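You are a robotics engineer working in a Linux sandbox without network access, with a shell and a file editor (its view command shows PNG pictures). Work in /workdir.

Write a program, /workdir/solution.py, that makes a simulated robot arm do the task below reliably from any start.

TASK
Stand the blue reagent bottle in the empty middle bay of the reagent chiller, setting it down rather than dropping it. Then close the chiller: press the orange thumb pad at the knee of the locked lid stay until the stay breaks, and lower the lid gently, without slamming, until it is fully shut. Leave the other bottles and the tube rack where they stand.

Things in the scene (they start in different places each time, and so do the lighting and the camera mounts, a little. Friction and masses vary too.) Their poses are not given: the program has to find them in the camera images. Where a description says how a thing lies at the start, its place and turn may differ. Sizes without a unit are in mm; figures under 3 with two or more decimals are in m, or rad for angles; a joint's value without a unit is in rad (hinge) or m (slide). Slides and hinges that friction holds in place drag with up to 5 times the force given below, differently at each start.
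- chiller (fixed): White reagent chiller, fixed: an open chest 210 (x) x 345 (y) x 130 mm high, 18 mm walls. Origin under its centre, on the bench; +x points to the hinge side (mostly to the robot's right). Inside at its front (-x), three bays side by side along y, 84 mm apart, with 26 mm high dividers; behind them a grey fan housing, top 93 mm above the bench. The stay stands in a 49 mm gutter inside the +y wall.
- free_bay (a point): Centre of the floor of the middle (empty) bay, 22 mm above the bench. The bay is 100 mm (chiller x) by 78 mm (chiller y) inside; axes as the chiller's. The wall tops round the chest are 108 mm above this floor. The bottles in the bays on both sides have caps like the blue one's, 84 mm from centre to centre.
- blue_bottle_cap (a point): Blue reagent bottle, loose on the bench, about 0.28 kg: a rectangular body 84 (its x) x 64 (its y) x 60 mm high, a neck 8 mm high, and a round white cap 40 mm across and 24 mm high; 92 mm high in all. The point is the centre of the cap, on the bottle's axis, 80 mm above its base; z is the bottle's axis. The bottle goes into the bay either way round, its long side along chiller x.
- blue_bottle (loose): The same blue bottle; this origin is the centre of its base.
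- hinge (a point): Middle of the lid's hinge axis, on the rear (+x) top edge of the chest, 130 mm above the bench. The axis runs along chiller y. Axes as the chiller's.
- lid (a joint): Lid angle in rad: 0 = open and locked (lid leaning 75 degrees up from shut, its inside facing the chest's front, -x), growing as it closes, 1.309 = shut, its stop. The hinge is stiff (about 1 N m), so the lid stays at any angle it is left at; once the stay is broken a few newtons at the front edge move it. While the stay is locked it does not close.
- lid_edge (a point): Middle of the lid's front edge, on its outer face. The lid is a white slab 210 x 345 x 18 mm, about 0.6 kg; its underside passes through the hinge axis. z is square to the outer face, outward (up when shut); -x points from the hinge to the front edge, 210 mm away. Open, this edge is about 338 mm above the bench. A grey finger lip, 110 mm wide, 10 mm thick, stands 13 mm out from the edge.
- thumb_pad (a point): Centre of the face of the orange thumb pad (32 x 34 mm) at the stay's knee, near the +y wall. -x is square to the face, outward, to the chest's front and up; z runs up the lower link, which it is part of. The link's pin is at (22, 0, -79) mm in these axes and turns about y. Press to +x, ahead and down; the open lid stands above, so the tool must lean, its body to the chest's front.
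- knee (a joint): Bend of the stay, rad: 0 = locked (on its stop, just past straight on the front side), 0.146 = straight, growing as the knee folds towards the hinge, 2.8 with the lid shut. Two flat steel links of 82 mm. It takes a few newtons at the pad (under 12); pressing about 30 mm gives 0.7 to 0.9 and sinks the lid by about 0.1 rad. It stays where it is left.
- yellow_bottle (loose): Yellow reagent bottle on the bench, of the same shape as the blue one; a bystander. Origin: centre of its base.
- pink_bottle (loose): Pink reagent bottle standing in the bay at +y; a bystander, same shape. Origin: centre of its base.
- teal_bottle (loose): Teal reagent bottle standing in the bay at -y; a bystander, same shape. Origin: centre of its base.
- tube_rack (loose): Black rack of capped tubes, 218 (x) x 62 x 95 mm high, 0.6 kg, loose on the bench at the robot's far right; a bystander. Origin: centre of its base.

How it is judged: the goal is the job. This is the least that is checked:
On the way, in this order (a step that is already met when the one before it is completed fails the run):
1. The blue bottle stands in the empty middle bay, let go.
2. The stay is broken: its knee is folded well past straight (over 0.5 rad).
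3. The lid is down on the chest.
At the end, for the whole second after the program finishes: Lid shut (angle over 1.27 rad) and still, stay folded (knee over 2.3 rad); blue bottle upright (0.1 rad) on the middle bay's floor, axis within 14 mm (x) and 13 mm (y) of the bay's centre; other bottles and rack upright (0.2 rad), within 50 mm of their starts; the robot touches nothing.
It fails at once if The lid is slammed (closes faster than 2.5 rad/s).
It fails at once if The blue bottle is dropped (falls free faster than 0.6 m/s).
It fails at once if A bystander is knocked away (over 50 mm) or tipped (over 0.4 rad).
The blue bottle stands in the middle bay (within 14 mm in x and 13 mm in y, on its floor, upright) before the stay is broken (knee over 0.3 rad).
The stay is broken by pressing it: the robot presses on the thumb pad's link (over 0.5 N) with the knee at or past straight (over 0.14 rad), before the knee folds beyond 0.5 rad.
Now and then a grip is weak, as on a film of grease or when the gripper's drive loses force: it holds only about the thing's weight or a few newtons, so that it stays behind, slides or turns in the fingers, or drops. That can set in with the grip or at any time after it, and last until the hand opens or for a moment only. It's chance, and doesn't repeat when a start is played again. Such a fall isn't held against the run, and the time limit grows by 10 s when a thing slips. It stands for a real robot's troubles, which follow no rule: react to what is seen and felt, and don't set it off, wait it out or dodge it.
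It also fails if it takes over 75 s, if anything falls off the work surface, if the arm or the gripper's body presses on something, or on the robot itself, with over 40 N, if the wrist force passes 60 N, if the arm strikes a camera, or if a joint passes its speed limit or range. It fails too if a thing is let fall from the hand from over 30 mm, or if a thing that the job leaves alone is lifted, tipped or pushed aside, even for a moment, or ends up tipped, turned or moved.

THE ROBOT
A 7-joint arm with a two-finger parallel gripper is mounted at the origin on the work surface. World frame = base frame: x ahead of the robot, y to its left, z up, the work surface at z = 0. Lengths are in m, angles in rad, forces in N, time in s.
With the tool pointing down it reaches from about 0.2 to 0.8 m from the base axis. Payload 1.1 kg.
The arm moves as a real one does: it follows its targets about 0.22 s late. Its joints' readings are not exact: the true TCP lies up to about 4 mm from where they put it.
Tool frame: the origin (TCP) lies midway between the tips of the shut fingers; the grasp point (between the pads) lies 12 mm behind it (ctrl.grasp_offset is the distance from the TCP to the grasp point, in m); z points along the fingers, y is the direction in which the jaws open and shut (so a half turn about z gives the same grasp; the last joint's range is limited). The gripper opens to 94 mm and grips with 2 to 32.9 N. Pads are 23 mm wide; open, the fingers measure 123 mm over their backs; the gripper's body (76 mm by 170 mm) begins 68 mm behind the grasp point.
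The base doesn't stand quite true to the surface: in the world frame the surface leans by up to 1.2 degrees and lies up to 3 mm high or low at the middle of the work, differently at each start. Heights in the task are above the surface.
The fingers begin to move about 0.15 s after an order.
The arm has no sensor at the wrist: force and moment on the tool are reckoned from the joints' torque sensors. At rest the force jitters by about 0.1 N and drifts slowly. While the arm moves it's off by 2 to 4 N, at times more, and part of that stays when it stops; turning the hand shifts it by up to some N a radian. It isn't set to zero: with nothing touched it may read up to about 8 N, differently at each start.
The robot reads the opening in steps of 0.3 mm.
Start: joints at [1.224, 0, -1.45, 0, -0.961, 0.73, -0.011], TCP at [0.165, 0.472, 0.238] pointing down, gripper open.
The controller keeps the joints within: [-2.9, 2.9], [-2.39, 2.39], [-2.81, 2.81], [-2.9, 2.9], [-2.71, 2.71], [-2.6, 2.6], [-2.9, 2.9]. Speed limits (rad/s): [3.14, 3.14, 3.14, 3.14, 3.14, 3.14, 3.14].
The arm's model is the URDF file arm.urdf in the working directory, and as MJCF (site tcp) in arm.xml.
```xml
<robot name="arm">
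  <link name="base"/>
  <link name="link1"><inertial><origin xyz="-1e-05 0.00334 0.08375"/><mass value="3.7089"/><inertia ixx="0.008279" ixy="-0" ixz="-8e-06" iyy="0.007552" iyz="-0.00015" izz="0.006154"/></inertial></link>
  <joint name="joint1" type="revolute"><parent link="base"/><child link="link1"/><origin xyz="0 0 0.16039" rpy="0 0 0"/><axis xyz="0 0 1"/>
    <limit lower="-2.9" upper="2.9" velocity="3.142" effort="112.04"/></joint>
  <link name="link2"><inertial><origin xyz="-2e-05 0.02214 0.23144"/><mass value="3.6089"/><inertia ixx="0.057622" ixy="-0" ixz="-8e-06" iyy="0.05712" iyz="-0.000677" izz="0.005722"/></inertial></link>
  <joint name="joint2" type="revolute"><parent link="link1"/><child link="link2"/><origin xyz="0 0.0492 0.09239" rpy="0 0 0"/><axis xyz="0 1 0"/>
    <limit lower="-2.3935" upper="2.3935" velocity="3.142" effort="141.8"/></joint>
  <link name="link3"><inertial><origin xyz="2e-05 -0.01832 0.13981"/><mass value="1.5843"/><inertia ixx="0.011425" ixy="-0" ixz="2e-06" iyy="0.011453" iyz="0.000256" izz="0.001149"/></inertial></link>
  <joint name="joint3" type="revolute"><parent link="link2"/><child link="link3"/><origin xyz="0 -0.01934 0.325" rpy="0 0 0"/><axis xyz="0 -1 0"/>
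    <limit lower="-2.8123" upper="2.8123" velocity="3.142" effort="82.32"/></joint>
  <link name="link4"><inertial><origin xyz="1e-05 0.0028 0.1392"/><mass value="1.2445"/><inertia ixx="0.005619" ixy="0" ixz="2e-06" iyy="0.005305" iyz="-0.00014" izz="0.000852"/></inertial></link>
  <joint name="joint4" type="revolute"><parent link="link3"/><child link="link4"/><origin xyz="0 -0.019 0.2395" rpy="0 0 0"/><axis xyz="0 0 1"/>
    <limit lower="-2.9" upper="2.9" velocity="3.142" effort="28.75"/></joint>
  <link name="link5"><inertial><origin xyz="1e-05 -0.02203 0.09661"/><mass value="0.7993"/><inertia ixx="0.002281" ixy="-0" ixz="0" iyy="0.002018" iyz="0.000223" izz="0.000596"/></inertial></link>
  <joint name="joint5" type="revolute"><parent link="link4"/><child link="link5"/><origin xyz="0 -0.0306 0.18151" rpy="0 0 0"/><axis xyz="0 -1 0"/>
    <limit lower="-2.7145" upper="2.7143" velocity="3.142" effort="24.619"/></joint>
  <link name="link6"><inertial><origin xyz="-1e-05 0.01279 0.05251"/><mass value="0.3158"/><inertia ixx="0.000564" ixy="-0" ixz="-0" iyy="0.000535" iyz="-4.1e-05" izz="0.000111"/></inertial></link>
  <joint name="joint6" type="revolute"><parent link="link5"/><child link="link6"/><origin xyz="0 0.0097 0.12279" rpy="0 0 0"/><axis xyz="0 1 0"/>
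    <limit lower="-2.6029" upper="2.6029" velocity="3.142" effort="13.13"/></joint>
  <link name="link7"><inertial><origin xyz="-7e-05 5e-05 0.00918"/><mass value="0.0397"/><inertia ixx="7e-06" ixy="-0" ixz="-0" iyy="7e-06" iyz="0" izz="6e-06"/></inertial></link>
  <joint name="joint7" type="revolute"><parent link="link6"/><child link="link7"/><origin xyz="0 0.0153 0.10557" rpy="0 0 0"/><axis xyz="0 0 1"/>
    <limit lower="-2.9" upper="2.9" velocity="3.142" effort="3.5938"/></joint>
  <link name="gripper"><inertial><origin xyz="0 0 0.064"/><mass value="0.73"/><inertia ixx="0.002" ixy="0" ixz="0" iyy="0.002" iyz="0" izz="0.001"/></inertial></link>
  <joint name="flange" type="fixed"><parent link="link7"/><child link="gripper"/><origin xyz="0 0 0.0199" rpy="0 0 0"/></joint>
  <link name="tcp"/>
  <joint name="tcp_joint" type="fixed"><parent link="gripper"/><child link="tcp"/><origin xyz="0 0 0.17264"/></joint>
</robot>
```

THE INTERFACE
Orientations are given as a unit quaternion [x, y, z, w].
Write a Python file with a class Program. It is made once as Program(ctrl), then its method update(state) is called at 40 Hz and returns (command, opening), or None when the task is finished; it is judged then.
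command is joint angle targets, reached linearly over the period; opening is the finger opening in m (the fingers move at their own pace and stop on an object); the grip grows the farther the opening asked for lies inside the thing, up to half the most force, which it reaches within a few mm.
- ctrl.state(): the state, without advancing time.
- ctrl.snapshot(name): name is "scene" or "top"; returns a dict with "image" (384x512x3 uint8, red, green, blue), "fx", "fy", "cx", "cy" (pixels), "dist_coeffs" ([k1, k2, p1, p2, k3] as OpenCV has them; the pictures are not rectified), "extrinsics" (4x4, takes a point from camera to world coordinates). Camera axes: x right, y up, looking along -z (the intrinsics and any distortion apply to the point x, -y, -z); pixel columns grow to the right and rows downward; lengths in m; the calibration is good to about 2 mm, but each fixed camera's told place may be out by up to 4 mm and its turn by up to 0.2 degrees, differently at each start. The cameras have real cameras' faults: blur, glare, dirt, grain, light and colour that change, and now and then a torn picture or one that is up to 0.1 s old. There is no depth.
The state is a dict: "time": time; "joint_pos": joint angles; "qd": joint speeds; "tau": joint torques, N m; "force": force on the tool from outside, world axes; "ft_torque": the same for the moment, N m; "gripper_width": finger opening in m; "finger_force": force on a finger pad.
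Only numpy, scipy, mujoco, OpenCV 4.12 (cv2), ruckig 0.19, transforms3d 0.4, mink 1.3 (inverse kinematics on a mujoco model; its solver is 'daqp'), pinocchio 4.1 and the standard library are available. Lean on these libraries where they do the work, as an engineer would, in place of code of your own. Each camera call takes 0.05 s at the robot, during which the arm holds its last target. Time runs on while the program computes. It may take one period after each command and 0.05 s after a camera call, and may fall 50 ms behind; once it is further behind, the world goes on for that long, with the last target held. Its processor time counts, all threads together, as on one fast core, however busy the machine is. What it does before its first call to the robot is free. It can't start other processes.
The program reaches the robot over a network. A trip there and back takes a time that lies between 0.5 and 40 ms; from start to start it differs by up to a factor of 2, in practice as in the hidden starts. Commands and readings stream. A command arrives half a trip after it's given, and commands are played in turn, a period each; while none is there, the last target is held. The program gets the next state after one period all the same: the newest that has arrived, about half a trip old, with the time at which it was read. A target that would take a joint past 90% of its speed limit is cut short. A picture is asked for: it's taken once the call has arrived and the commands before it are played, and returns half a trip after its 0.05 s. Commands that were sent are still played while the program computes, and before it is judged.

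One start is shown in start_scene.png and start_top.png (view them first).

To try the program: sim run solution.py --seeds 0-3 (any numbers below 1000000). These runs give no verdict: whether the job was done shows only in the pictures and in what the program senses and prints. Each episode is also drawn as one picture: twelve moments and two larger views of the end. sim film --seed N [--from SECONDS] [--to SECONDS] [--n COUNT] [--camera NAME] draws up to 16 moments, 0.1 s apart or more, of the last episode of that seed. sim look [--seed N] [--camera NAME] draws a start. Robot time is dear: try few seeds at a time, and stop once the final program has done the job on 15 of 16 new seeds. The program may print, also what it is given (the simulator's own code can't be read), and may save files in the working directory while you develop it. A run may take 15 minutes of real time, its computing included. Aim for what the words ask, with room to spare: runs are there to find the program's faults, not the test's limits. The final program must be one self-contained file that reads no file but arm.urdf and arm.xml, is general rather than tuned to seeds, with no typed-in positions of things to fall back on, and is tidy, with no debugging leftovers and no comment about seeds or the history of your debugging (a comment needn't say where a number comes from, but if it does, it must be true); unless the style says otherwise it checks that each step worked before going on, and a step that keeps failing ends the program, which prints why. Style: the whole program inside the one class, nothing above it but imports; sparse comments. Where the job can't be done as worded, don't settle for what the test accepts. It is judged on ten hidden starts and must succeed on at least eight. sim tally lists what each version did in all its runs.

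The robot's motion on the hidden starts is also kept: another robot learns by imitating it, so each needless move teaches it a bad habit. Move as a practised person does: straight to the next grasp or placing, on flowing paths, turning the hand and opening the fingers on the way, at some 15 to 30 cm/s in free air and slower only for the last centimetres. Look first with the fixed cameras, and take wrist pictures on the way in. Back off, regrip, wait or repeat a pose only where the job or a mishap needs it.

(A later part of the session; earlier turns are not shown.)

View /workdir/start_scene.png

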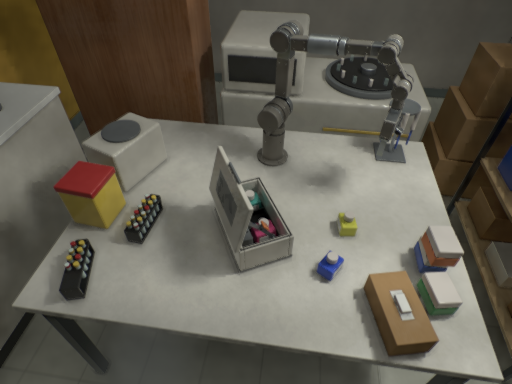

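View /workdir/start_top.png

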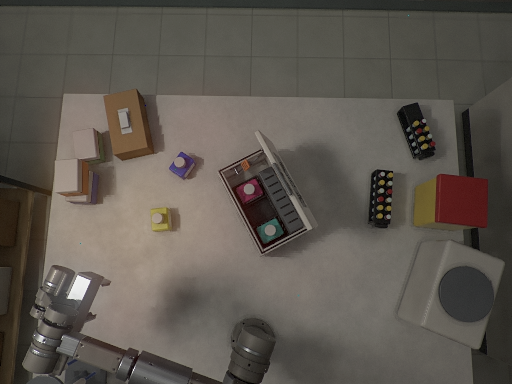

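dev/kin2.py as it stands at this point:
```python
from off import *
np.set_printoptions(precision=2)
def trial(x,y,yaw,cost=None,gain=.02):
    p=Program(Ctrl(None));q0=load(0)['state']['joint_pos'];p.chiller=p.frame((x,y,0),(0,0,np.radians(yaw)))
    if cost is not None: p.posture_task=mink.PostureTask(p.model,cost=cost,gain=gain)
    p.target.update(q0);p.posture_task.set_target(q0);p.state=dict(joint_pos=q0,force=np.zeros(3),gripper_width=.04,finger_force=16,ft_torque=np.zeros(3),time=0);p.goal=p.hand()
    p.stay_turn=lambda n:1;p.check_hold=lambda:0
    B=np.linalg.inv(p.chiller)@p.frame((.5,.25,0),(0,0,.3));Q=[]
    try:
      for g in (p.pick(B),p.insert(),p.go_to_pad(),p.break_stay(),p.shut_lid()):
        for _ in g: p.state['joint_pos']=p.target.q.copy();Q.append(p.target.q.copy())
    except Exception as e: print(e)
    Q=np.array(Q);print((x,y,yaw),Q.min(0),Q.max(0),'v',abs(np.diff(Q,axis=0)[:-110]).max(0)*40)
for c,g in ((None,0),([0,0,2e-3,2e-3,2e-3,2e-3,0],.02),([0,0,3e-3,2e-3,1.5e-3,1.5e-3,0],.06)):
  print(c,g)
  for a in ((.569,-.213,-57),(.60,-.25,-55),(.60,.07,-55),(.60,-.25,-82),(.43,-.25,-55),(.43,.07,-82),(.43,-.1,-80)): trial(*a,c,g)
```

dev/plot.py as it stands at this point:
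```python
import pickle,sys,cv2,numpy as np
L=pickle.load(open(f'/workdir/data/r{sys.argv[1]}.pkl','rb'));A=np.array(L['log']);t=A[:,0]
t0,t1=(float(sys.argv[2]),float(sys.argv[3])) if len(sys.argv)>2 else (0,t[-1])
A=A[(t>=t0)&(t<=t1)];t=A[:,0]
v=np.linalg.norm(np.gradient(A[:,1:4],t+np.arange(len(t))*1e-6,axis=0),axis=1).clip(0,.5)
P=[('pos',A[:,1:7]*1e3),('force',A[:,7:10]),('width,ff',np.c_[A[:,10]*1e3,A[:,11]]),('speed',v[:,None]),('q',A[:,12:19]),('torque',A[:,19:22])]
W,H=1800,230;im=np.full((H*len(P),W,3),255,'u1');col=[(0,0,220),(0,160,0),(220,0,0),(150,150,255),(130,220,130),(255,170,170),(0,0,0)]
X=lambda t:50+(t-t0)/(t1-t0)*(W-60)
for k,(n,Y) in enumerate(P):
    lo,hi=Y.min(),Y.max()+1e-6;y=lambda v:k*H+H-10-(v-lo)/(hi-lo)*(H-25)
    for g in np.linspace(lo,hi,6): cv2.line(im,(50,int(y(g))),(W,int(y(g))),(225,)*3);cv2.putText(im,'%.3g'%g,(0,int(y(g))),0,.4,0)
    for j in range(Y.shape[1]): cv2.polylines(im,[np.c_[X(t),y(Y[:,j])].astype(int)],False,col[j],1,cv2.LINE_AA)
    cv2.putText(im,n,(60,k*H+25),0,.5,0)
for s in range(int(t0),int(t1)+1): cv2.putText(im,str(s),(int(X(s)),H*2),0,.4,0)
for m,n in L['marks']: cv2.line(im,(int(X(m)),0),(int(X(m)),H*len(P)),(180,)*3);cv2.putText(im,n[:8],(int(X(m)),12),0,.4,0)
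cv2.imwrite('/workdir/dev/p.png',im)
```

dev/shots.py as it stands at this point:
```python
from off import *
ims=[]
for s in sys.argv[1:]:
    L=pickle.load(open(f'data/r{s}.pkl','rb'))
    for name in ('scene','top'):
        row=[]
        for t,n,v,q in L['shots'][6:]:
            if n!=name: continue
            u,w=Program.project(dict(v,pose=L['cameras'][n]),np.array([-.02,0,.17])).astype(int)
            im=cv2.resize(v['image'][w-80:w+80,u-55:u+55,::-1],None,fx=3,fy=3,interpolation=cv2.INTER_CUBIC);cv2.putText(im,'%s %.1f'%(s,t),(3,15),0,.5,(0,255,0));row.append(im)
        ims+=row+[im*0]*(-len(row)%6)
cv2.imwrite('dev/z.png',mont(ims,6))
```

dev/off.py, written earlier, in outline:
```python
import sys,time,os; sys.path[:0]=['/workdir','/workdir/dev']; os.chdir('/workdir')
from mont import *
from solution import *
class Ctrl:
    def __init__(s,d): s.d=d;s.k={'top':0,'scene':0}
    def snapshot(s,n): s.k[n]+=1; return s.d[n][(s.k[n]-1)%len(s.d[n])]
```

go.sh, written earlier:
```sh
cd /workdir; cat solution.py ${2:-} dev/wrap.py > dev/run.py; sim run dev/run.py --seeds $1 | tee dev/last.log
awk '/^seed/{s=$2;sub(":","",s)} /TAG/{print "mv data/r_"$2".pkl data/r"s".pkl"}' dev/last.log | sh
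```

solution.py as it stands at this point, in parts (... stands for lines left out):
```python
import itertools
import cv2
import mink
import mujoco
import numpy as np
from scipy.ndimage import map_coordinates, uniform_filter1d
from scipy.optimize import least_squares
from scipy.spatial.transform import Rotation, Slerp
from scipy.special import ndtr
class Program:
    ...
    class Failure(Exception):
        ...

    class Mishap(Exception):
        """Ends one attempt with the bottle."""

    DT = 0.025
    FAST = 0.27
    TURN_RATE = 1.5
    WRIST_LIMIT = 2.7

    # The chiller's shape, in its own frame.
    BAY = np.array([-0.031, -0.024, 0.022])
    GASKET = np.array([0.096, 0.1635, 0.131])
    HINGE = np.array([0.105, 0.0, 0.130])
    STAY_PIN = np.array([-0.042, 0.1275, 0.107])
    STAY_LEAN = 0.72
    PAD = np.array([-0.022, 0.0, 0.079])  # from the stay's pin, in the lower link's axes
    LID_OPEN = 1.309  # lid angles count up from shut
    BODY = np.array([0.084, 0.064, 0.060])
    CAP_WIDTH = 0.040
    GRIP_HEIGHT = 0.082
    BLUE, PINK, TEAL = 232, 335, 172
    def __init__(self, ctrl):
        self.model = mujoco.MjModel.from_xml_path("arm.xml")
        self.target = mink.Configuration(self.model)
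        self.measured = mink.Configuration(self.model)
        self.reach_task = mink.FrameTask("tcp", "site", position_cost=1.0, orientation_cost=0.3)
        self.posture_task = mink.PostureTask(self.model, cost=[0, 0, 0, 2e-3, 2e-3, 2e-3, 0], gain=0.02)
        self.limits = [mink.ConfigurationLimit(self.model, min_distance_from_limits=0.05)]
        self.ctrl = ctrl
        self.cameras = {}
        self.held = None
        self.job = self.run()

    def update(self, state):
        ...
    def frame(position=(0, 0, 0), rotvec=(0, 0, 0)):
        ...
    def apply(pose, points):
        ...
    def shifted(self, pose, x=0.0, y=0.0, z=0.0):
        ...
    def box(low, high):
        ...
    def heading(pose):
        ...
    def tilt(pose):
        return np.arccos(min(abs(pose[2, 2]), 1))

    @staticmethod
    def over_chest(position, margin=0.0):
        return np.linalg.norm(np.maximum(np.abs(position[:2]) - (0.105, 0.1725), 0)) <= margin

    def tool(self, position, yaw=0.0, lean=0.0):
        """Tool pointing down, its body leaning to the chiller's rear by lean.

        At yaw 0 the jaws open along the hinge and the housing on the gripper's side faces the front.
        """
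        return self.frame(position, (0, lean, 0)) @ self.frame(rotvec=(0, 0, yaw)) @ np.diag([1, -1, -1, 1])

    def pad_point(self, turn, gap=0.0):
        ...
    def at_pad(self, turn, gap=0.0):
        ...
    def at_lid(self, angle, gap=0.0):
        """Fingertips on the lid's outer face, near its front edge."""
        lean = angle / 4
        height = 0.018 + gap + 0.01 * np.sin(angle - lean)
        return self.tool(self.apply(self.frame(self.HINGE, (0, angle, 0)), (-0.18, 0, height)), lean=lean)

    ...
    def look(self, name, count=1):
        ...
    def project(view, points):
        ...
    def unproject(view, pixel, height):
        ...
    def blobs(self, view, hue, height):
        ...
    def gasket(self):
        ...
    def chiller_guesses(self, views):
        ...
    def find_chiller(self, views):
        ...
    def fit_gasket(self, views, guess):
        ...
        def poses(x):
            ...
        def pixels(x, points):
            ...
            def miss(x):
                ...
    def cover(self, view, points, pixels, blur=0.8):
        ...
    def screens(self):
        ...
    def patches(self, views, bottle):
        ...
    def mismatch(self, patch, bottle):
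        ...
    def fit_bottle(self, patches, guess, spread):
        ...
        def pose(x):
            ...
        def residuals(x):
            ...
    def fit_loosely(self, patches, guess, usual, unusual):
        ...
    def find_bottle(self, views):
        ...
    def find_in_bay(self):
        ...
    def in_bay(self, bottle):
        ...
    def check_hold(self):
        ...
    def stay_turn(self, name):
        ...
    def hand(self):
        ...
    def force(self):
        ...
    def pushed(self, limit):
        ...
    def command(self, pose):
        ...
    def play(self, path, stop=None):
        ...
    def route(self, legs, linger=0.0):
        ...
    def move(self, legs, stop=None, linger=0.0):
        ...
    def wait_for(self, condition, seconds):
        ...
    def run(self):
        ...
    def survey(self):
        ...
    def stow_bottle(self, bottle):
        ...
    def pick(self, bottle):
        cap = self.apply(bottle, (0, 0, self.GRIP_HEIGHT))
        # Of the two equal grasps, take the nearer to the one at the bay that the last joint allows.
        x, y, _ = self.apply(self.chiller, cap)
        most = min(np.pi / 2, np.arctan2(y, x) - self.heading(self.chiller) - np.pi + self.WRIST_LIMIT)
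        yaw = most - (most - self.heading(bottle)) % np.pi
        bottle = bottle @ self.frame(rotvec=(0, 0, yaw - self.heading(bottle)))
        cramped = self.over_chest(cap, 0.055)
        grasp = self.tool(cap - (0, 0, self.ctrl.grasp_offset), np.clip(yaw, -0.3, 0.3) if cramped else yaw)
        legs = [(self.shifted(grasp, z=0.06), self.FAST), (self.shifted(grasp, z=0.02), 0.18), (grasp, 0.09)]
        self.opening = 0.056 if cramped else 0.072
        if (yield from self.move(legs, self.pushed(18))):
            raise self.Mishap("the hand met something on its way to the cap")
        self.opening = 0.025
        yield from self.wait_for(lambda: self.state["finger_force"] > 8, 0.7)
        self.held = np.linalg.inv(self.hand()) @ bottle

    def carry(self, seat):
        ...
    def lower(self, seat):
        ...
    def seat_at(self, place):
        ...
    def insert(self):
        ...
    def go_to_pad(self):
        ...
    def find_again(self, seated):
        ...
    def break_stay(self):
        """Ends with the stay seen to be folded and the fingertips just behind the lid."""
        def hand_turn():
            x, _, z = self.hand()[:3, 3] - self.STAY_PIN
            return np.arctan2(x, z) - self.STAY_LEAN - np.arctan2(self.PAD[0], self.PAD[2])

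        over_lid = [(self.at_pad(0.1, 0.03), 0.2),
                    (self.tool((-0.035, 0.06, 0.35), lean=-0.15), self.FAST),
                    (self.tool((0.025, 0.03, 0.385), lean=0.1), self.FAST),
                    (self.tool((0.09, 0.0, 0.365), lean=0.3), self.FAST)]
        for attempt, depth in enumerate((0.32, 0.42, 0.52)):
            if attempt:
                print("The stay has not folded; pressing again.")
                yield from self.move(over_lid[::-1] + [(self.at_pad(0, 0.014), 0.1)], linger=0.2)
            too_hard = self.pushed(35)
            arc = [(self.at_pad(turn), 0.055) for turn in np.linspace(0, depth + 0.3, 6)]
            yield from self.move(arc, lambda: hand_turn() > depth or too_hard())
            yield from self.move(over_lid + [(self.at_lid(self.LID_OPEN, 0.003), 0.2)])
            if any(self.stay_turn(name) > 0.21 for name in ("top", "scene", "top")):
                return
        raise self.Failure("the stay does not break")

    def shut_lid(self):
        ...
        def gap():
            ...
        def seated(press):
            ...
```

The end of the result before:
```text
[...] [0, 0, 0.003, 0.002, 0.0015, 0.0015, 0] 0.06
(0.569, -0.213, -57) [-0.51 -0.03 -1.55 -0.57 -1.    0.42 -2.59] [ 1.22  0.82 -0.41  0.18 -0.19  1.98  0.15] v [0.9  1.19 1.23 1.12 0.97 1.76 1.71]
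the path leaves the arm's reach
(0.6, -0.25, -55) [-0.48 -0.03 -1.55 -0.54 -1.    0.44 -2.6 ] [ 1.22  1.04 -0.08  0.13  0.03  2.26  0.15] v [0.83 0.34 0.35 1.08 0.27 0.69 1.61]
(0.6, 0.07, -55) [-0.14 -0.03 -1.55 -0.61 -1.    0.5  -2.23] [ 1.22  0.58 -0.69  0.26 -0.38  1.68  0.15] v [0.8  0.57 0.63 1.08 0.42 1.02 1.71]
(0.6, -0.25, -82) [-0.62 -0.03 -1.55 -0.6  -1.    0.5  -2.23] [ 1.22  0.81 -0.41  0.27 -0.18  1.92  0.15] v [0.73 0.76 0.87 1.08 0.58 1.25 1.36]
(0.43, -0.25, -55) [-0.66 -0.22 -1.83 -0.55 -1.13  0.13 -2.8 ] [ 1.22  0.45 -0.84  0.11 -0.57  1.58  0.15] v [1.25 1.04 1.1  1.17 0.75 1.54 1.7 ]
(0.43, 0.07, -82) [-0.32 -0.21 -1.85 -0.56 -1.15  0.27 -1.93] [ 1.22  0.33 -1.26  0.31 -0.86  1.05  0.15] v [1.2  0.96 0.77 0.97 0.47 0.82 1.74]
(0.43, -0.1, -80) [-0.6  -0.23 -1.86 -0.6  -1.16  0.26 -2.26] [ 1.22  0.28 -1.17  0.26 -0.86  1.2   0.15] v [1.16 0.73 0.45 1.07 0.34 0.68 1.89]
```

```bash
cd /workdir; python - <<'E'
s=open('solution.py').read()
s=s.replace("cost=[0, 0, 0, 2e-3, 2e-3, 2e-3, 0], gain=0.02","cost=[0, 0, 2e-3, 2e-3, 2e-3, 2e-3, 0], gain=0.04")
s=s.replace('''near its front edge."""
        lean = angle / 4''','''near its front edge, on the half nearer the robot."""
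        lean = angle / 6''').replace("(-0.18, 0, height)), lean=lean)","(-0.18, -0.08, height)), lean=lean)")
s=s.replace("(-0.035, 0.06, 0.35), lean=-0.15","(-0.035, 0.02, 0.35), lean=-0.2").replace("(0.025, 0.03, 0.385), lean=0.1","(0.025, -0.04, 0.385), lean=0.0").replace("(0.09, 0.0, 0.365), lean=0.3","(0.09, -0.08, 0.365), lean=0.2")
open('solution.py','w').write(s)
E
sed -i 's/^for c,g in .*/for c,g in ((None,0),):/' dev/kin2.py; python dev/kin2.py
```

```text
None 0
(0.569, -0.213, -57) [-0.6  -0.04 -1.67 -0.57 -0.96  0.42 -2.71] [ 1.22  0.65 -0.49  0.1  -0.71  1.37  0.15] v [0.89 1.01 1.13 1.12 0.32 0.97 1.71]
(0.6, -0.25, -55) [-0.61 -0.04 -1.58 -0.54 -0.96  0.41 -2.75] [ 1.22  0.87 -0.21  0.09 -0.59  1.64  0.15] v [0.83 1.27 1.49 1.08 0.87 1.53 1.61]
(0.6, 0.07, -55) [-0.19 -0.04 -1.66 -0.6  -0.96  0.53 -2.32] [ 1.22  0.55 -0.78  0.17 -0.76  1.17  0.15] v [0.8  0.62 0.51 1.08 0.19 0.44 1.71]
(0.6, -0.25, -82) [-0.68 -0.04 -1.58 -0.6  -0.96  0.53 -2.32] [ 1.22  0.66 -0.57  0.17 -0.71  1.29  0.15] v [0.75 0.58 0.55 1.08 0.21 0.55 1.36]
the path leaves the arm's reach
(0.43, -0.25, -55) [-0.68 -0.28 -1.9  -0.54 -1.51  0.31 -2.85] [ 1.22  0.33 -0.71  0.02 -0.75  1.04  0.15] v [1.2  0.51 0.47 1.16 0.25 0.49 1.7 ]
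(0.43, 0.07, -82) [-0.32 -0.43 -2.   -0.56 -1.13  0.47 -1.95] [ 1.22  0.34 -1.29  0.21 -0.82  0.92  0.15] v [1.31 1.07 0.95 0.97 0.21 0.46 1.74]
(0.43, -0.1, -80) [-0.66 -0.49 -2.07 -0.6  -1.1   0.47 -2.35] [ 1.22  0.27 -1.28  0.16 -0.82  0.98  0.15] v [1.15 0.8  0.55 1.07 0.21 0.38 1.89]
```

```bash
cd /workdir; python - <<'E'
s=open('solution.py').read()
s=s.replace('''    def tool(self, position''','''    def most_yaw(self, position):
        """The greatest tool yaw that keeps the last joint clear of its limit at this position."""
        x, y, _ = self.apply(self.chiller, position)
        return np.arctan2(y, x) - self.heading(self.chiller) - np.pi + self.WRIST_LIMIT

    def tool(self, position''').replace('''        """
        return self.frame(position, (0, lean, 0))''','''        """
        yaw = min(yaw, self.most_yaw(position))
        return self.frame(position, (0, lean, 0))''')
s=s.replace('''        x, y, _ = self.apply(self.chiller, cap)
        most = min(np.pi / 2, np.arctan2(y, x) - self.heading(self.chiller) - np.pi + self.WRIST_LIMIT)
''','''        most = min(np.pi / 2, self.most_yaw(cap))
''').replace("WRIST_LIMIT = 2.7","WRIST_LIMIT = 2.65")
open('solution.py','w').write(s)
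E
python dev/kin2.py; bash dev/go.sh 200-207 | grep -v 'drawn\|TAG\|top., .scene\|printed'
```

```text
None 0
(0.569, -0.213, -57) [-0.6  -0.04 -1.67 -0.57 -0.96  0.42 -2.68] [ 1.22  0.65 -0.49  0.1  -0.71  1.37  0.15] v [0.89 1.02 1.14 1.12 0.32 0.98 1.71]
(0.6, -0.25, -55) [-0.61 -0.04 -1.58 -0.54 -0.96  0.41 -2.68] [ 1.22  0.87 -0.21  0.09 -0.59  1.64  0.15] v [0.83 1.27 1.49 1.08 0.87 1.53 1.61]
(0.6, 0.07, -55) [-0.19 -0.04 -1.66 -0.6  -0.96  0.53 -2.32] [ 1.22  0.55 -0.78  0.17 -0.76  1.17  0.15] v [0.8  0.62 0.51 1.08 0.19 0.44 1.71]
(0.6, -0.25, -82) [-0.68 -0.04 -1.58 -0.6  -0.96  0.53 -2.32] [ 1.22  0.66 -0.57  0.17 -0.71  1.29  0.15] v [0.75 0.58 0.55 1.08 0.21 0.55 1.36]
(0.43, -0.25, -55) [-0.77 -0.32 -1.95 -0.54 -1.02  0.31 -2.74] [ 1.22  0.37 -0.83  0.05 -0.75  1.18  0.15] v [1.2  1.07 1.06 1.16 0.27 0.71 1.7 ]
(0.43, 0.07, -82) [-0.32 -0.43 -2.   -0.56 -1.13  0.47 -1.95] [ 1.22  0.34 -1.29  0.21 -0.82  0.92  0.15] v [1.31 1.07 0.95 0.97 0.21 0.46 1.74]
(0.43, -0.1, -80) [-0.66 -0.49 -2.07 -0.6  -1.1   0.47 -2.35] [ 1.22  0.27 -1.28  0.16 -0.82  0.98  0.15] v [1.15 0.8  0.55 1.07 0.21 0.38 1.89]
seed 200: ran (18.0 s, 0.18 s of it while the program computed)
  peaks (forces smoothed over 0.04 s; joint_speed as a share of its limit): {'wrist_N': 22.77, 'joint_speed': 0.4}
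    2.8 pick [-504.3    7.1   -1.9] yaw 0.29 ff 16.5 w 39.5
       fit ['scene'] [-30.4 -22.3 144.7] -> [-28.8 -22.5 152.4] yaw 0.0 tilt 0.3 e 0.08
    7.5 lower z [-29.9 -24.1  28.5] [ 2.  -0.6  9.1] [-0.6  -0.11  0.14]
       fit ['top'] [-31. -24.  22.] -> [-28.4 -24.3  22. ] yaw -0.6 tilt 0.0 e 0.05
       stay top 0.42
    lowest 145.4
    Done: the bottle is in its bay and the lid is shut.
seed 201: ran (17.73 s, 0.19 s of it while the program computed)
  peaks (forces smoothed over 0.04 s; joint_speed as a share of its limit): {'wrist_N': 19.02, 'joint_speed': 0.52}
    3.3 pick [-283.7  -12.9    1.8] yaw -0.95 ff 16.5 w 39.5
       fit ['scene'] [-32.  -24.4 144.2] -> [-30.1 -24.5 146.9] yaw -0.2 tilt 0.1 e 0.05
    7.2 lower z [-31.  -23.8  25.8] [ 3.5 -3.5 11.1] [-0.8   0.14 -0.18]
       fit ['top'] [-31. -24.  22.] -> [-30.4 -21.3  22. ] yaw 0.5 tilt 0.0 e 0.05
       stay top 0.38
    lowest 145.1
    Done: the bottle is in its bay and the lid is shut.
seed 202: ran (18.82 s, 0.14 s of it while the program computed)
  peaks (forces smoothed over 0.04 s; joint_speed as a share of its limit): {'wrist_N': 16.95, 'joint_speed': 0.49}
    3.2 pick [-465.9  333.5    3.3] yaw 0.91 ff 16.5 w 39.2
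       fit ['scene'] [-32.  -22.7 143.9] -> [-31.8 -22.8 143.4] yaw 0.1 tilt 0.3 e 0.14
    8.3 lower z [-30.5 -23.6  22.7] [-2.5 -0.9 10.2] [-0.16  0.46 -0.12]
       fit ['top'] [-31. -24.  22.] -> [-27.9 -19.7  22. ] yaw -1.1 tilt 0.0 e 0.09
       stay top 0.42
    lowest 142.9
    Done: the bottle is in its bay and the lid is shut.
seed 203: ran (22.17 s, 0.13 s of it while the program computed)
  peaks (forces smoothed over 0.04 s; joint_speed as a share of its limit): {'wrist_N': 48.42, 'joint_speed': 0.6}
    2.9 pick [-496.6   24.3    4.5] yaw 1.29 ff 16.4 w 39.5
       fit ['scene'] [-31.1 -22.4 144.3] -> [-31.9 -22.4 149.5] yaw 0.2 tilt 0.3 e 0.27
       fit ['scene'] [-31.9 -22.4 149.5] -> [-30.5 -22.5 149.9] yaw 4.5 tilt 1.2 e 0.21
    7.3 lower z [-30.1 -24.2  39.2] [-4.8  1.2  9.7] [ 0.02  0.8  -0.05]
    The bottle landed on a divider; shifting it.
       fit ['scene'] [-30.1 -18.5 138.3] -> [-29.  -18.3 137.4] yaw -0.1 tilt 0.0 e 0.27
       fit ['scene'] [-29.  -18.3 137.4] -> [-32.9 -18.3 137.6] yaw -2.2 tilt 7.0 e 0.24
    9.5 lower z [-31.5 -18.6  61.4] [-7.4 -2.8 16.4] [-0.65  1.21  0.03]
    The bottle landed on a divider; shifting it.
       fit ['scene'] [-31.3 -23.9 138.5] -> [-32.4 -23.7 138.5] yaw 0.0 tilt 0.0 e 0.27
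       fit ['scene'] [-32.4 -23.7 138.5] -> [-31.2 -23.7 138.4] yaw 4.4 tilt 0.7 e 0.23
    12.0 lower z [-30.4 -25.   36.4] [-7.9  0.8 15.2] [-0.34  0.86 -0.01]
       fit ['top'] [-31. -24.  22.] -> [-27.9 -17.7  22. ] yaw 0.5 tilt 0.0 e 0.07
       stay top 0.38
    Stopped: the lid stopped 11 mm short of shut
seed 204: ran (18.05 s, 0.26 s of it while the program computed)
  peaks (forces smoothed over 0.04 s; joint_speed as a share of its limit): {'wrist_N': 22.7, 'joint_speed': 0.46}
    3.3 pick [-317.3   26.8    1.5] yaw 0.81 ff 16.5 w 39.5
       fit ['scene'] [-32.2 -23.9 142.2] -> [-35.  -23.8 140.8] yaw 0.2 tilt 0.0 e 0.09
    7.5 lower z [-31.  -23.9  21.4] [-2.5  1.  11.5] [ 0.13  0.47 -0.  ]
       fit ['top'] [-31. -24.  22.] -> [-28.4 -18.   22. ] yaw 0.4 tilt 0.0 e 0.08
       stay top 0.34
    lowest 146.6
    Done: the bottle is in its bay and the lid is shut.
seed 205: ran (17.99 s, 0.17 s of it while the program computed)
  peaks (forces smoothed over 0.04 s; joint_speed as a share of its limit): {'wrist_N': 26.45, 'joint_speed': 0.49}
    2.7 pick [-430.4  -28.9    1.9] yaw -1.16 ff 16.5 w 39.5
       fit ['scene'] [-31.2 -23.1 145. ] -> [-30.8 -23.  148.8] yaw -0.2 tilt 0.3 e 0.08
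    7.1 lower z [-30.4 -23.9  27. ] [-1.3 -2.2 10.3] [-0.54  0.04  0.24]
       fit ['top'] [-31. -24.  22.] -> [-29.1 -22.7  22. ] yaw -0.3 tilt 0.0 e 0.21
       fit ['top'] [-28.4 -21.3  22. ] -> [-29.  -22.5  22.5] yaw 0.2 tilt 0.0 e 0.20
       fit ['top'] [-29.  -22.5  22.5] -> [-30.  -22.9  26.5] yaw 0.2 tilt 0.7 e 0.20
       fit ['top'] [-28.4 -21.3  22. ] -> [-29.1 -22.5  22.5] yaw 0.6 tilt 0.0 e 0.20
       fit ['top'] [-29.1 -22.5  22.5] -> [-29.9 -22.9  26.4] yaw 0.3 tilt 0.6 e 0.20
       stay top 0.40
    lowest 143.9
    Done: the bottle is in its bay and the lid is shut.
seed 206: ran (18.93 s, 0.24 s of it while the program computed)
  peaks (forces smoothed over 0.04 s; joint_speed as a share of its limit): {'wrist_N': 15.96, 'joint_speed': 0.38}
    3.5 pick [-503.6  238.9   -0.8] yaw 0.62 ff 16.5 w 39.5
       fit ['scene'] [-31.4 -23.9 142. ] -> [-30.9 -23.9 145.9] yaw 0.1 tilt 0.1 e 0.34
       fit ['scene'] [-30.9 -23.9 145.9] -> [-33.4 -23.9 145.9] yaw -3.8 tilt 2.7 e 0.33
    8.6 lower z [-30.5 -24.1  22.6] [-0.2 -4.  11.4] [-0.6   0.06 -0.09]
       fit ['top'] [-31. -24.  22.] -> [-28.4 -23.1  22. ] yaw -0.2 tilt 0.0 e 0.05
       stay top 0.42
    lowest 147.2
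    Done: the bottle is in its bay and the lid is shut.
seed 207: ran (17.97 s, 0.15 s of it while the program computed)
  peaks (forces smoothed over 0.04 s; joint_speed as a share of its limit): {'wrist_N': 18.86, 'joint_speed': 0.46}
    2.9 pick [-384.6  107.2    1.6] yaw -1.16 ff 16.5 w 39.5
       fit ['scene'] [-32.4 -22.6 145.3] -> [-33.8 -22.9 153.3] yaw -0.2 tilt 0.4 e 0.07
    7.2 lower z [-30.9 -23.9  29.7] [ 2.6 -2.2  9.3] [-0.17 -0.41 -0.05]
       fit ['top'] [-31. -24.  22.] -> [-29.2 -25.1  22. ] yaw 2.9 tilt 0.0 e 0.42
       fit ['top'] [-28. -23.  22.] -> [-29.7 -24.6  22.5] yaw 1.5 tilt 0.0 e 0.35
       fit ['top'] [-29.7 -24.6  22.5] -> [-30.8 -23.4  26.4] yaw 1.5 tilt 2.2 e 0.34
       fit ['top'] [-28. -23.  22.] -> [-29.7 -24.7  22.5] yaw 2.0 tilt 0.0 e 0.35
       fit ['top'] [-29.7 -24.7  22.5] -> [-30.8 -23.4  26.4] yaw 1.5 tilt 2.2 e 0.34
    The pictures of the bay are unclear; going by the felt touch-down.
       stay top 0.30
    lowest 144.7
    Done: the bottle is in its bay and the lid is shut.
8 run
```

```bash
cd /workdir; python dev/plot.py 203; python dev/shots.py 203 207 206; ls pics | grep 203
```

View /workdir/dev/p.png

View /workdir/dev/z.png

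```text
film_81_203.png
```

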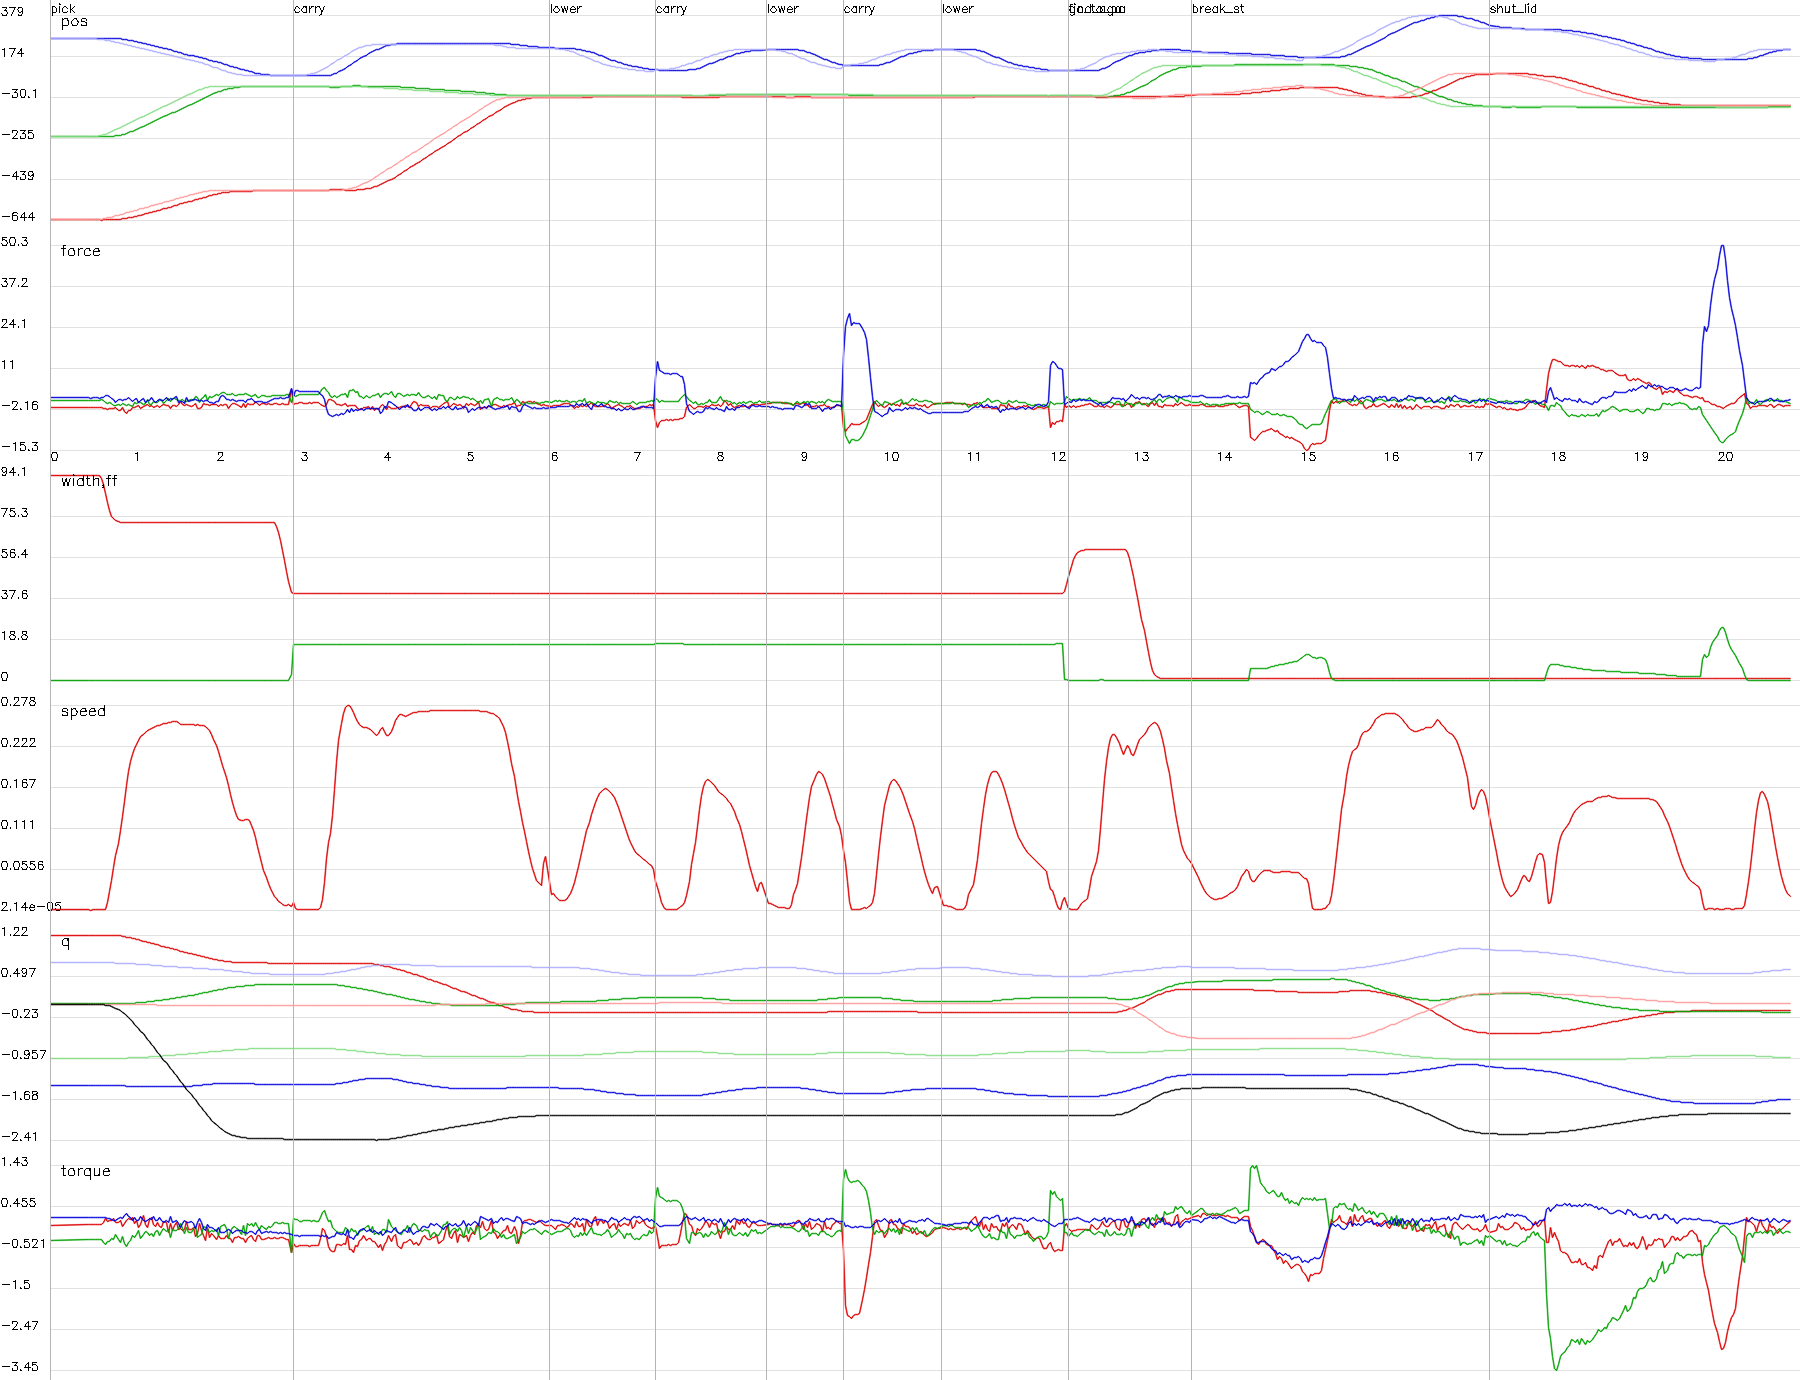

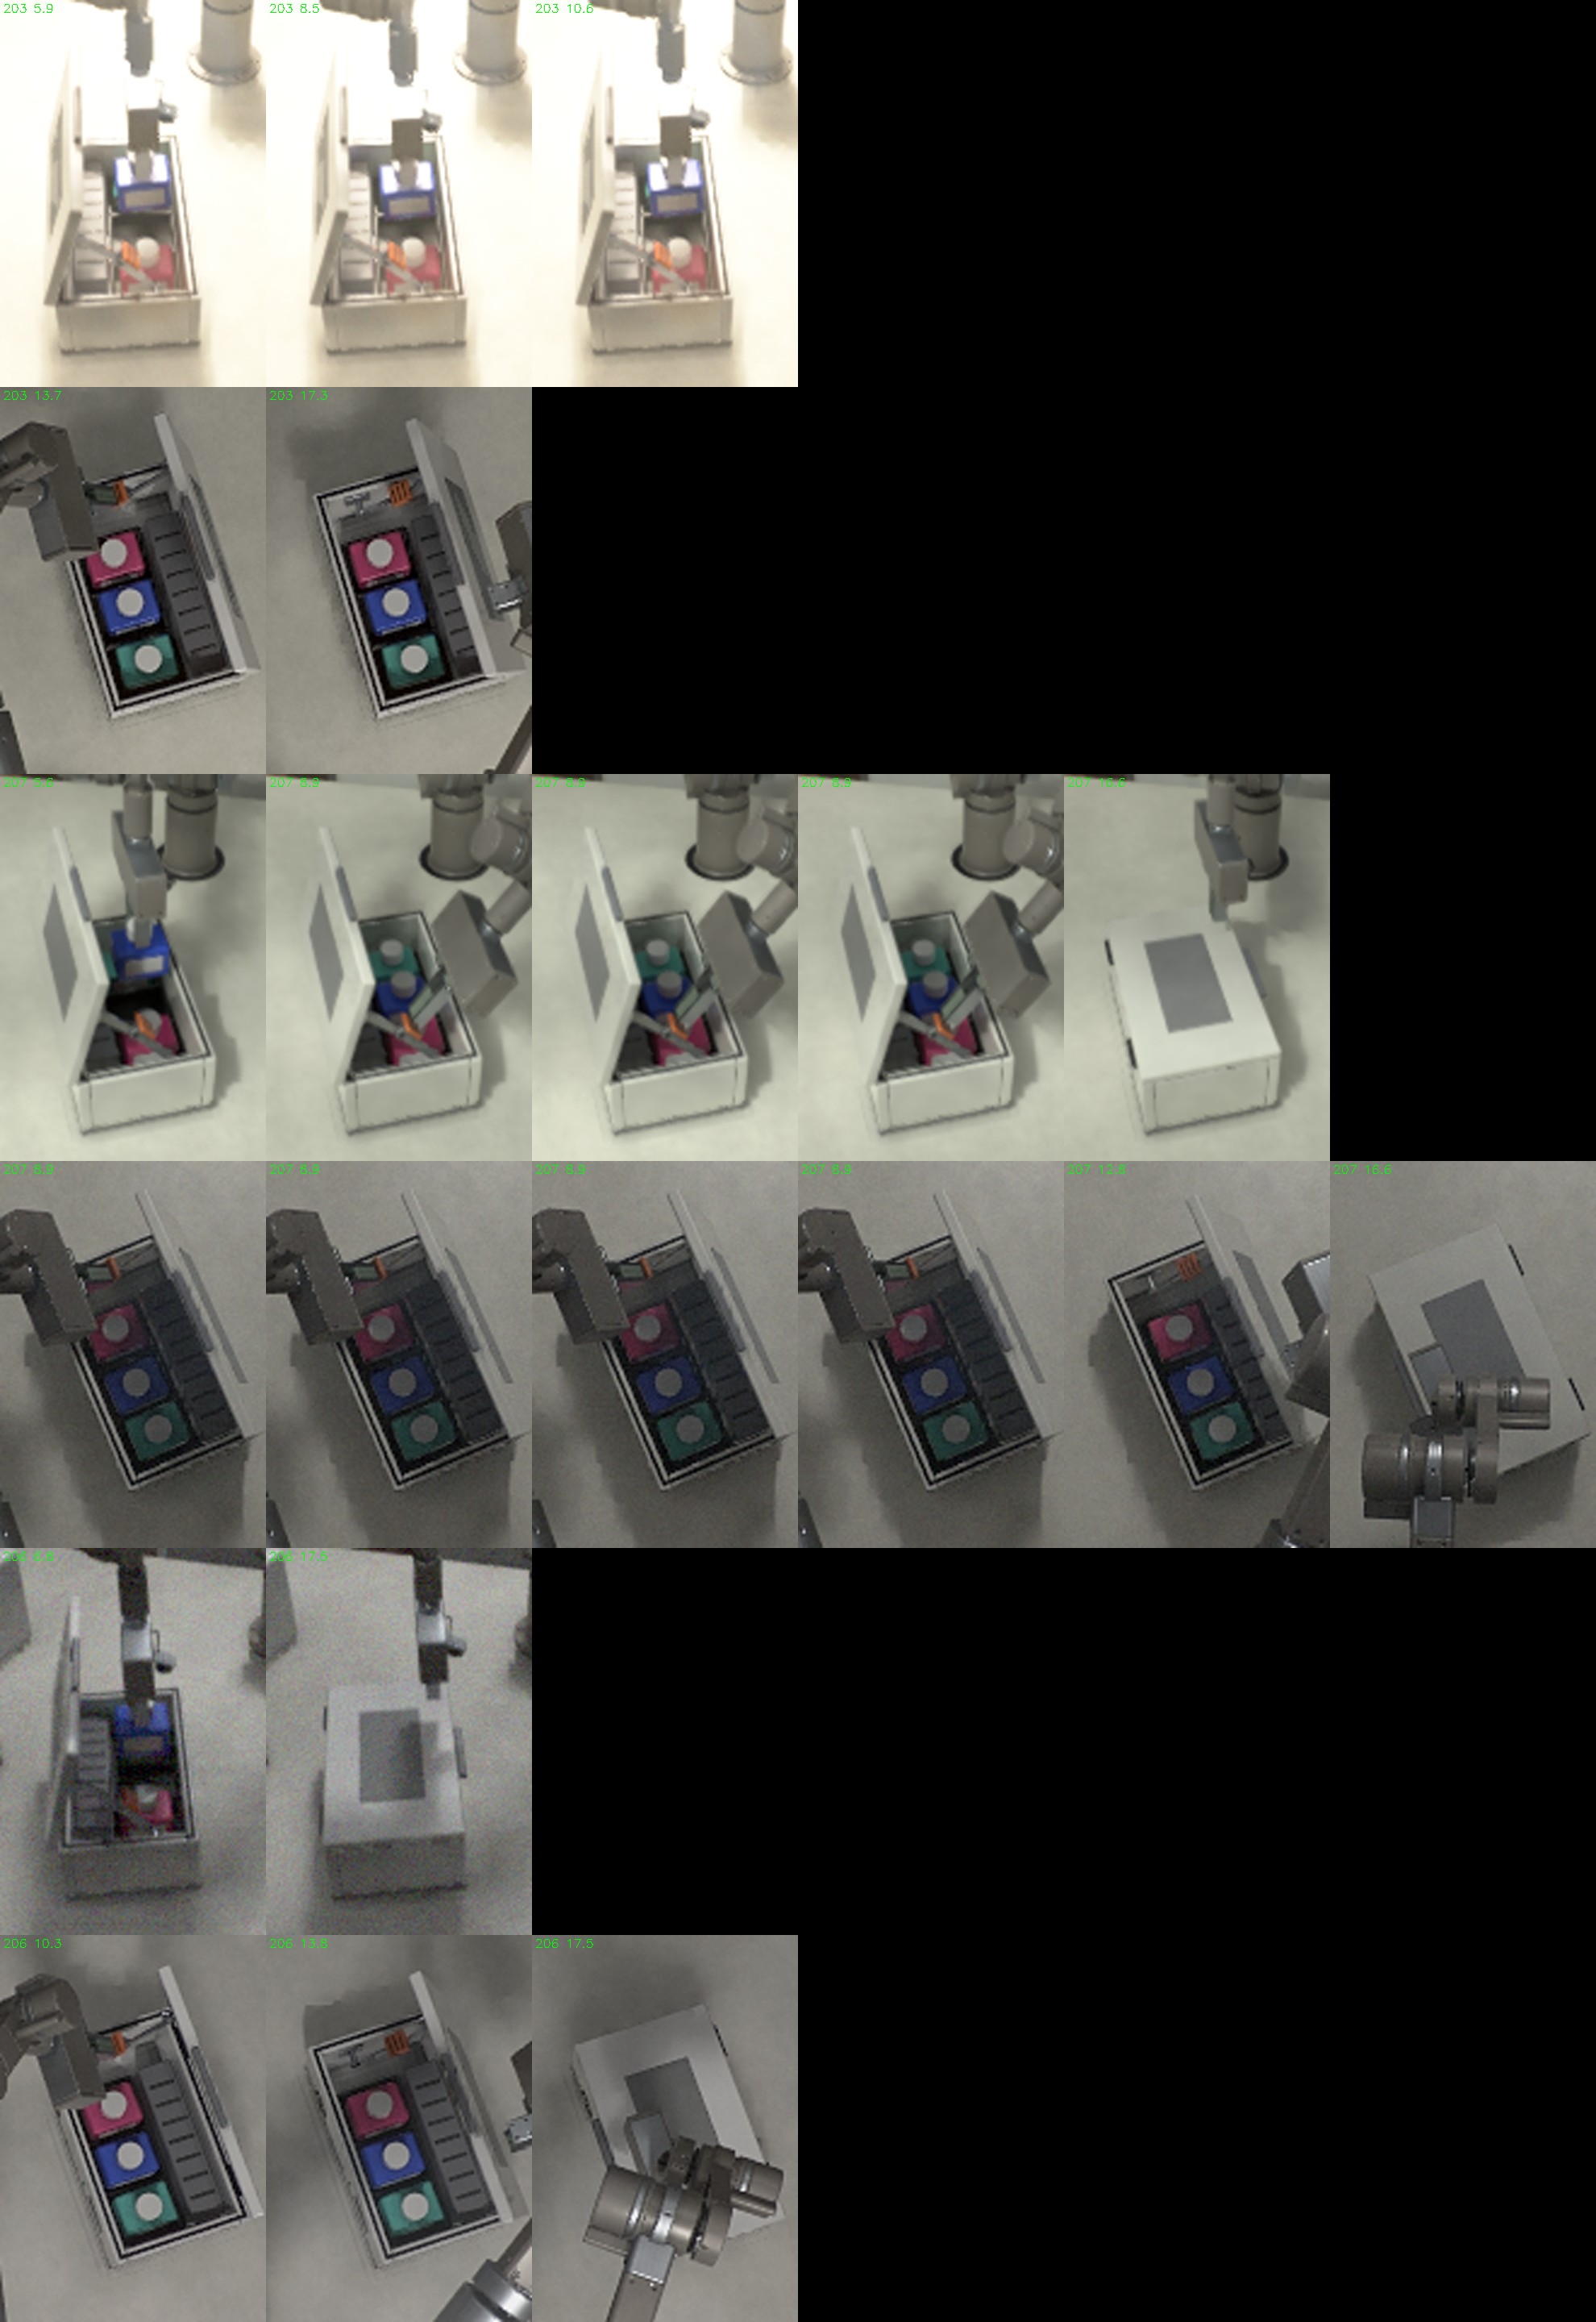

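```bash
cd /workdir; python - <<'E'
import sys;sys.path.insert(0,'dev')
from off import *
import glob
for f in glob.glob('data/r[0-9]*.pkl'):
    s=int(f[6:-4])
    if not os.path.exists(f'data/s{s}.pkl'):
        L=pickle.load(open(f,'rb'));S=L['shots'][:6]
        pickle.dump({'top':[x[2] for x in S[:3]],'scene':[x[2] for x in S[3:]],'state':load(0)['state']},open(f'data/s{s}.pkl','wb'))
d=load(203);p=Program(Ctrl(d));V=[p.look('top',3),p.look('scene',3)];g=p.chiller_guesses(V)[0];C,cams,sup=p.fit_gasket(V,g)
print(C[:3]*1e3,sup*100);print(np.linalg.inv(V[1]['extrinsics'])@cams[1]*1e3)
ims=[]
for k in (1,0):
  u,w=p.project(V[k],p.apply(C,(0,0,.13))).astype(int)
  for j in range(2): ims.append(cv2.resize(d[V[k]['name']][0]['image'][w-60:w+60,u-40:u+40,::-1],None,fx=6,fy=6,interpolation=cv2.INTER_CUBIC))
  for c in p.project(dict(V[k],pose=cams[k]),p.apply(C,p.gasket())): cv2.circle(ims[-1],tuple(((c-(u-40,w-60)+.5)*6).astype(int)),1,(0,200,0),-1)
cv2.imwrite('dev/z.png',np.hstack(ims))
E
```

View /workdir/dev/z.png

```text
[[ 259.7  964.2  -54.1  566. ]
 [-965.7  259.6   -7.6  -88.8]
 [   6.7   54.2  998.5   -6.2]] [100.   83.3]
[[1000.    -0.8   -0.5    2.5]
 [   0.8 1000.    -1.3    1.3]
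 [   0.5    1.3 1000.     0.4]
 [   0.     0.     0.  1000. ]]
```

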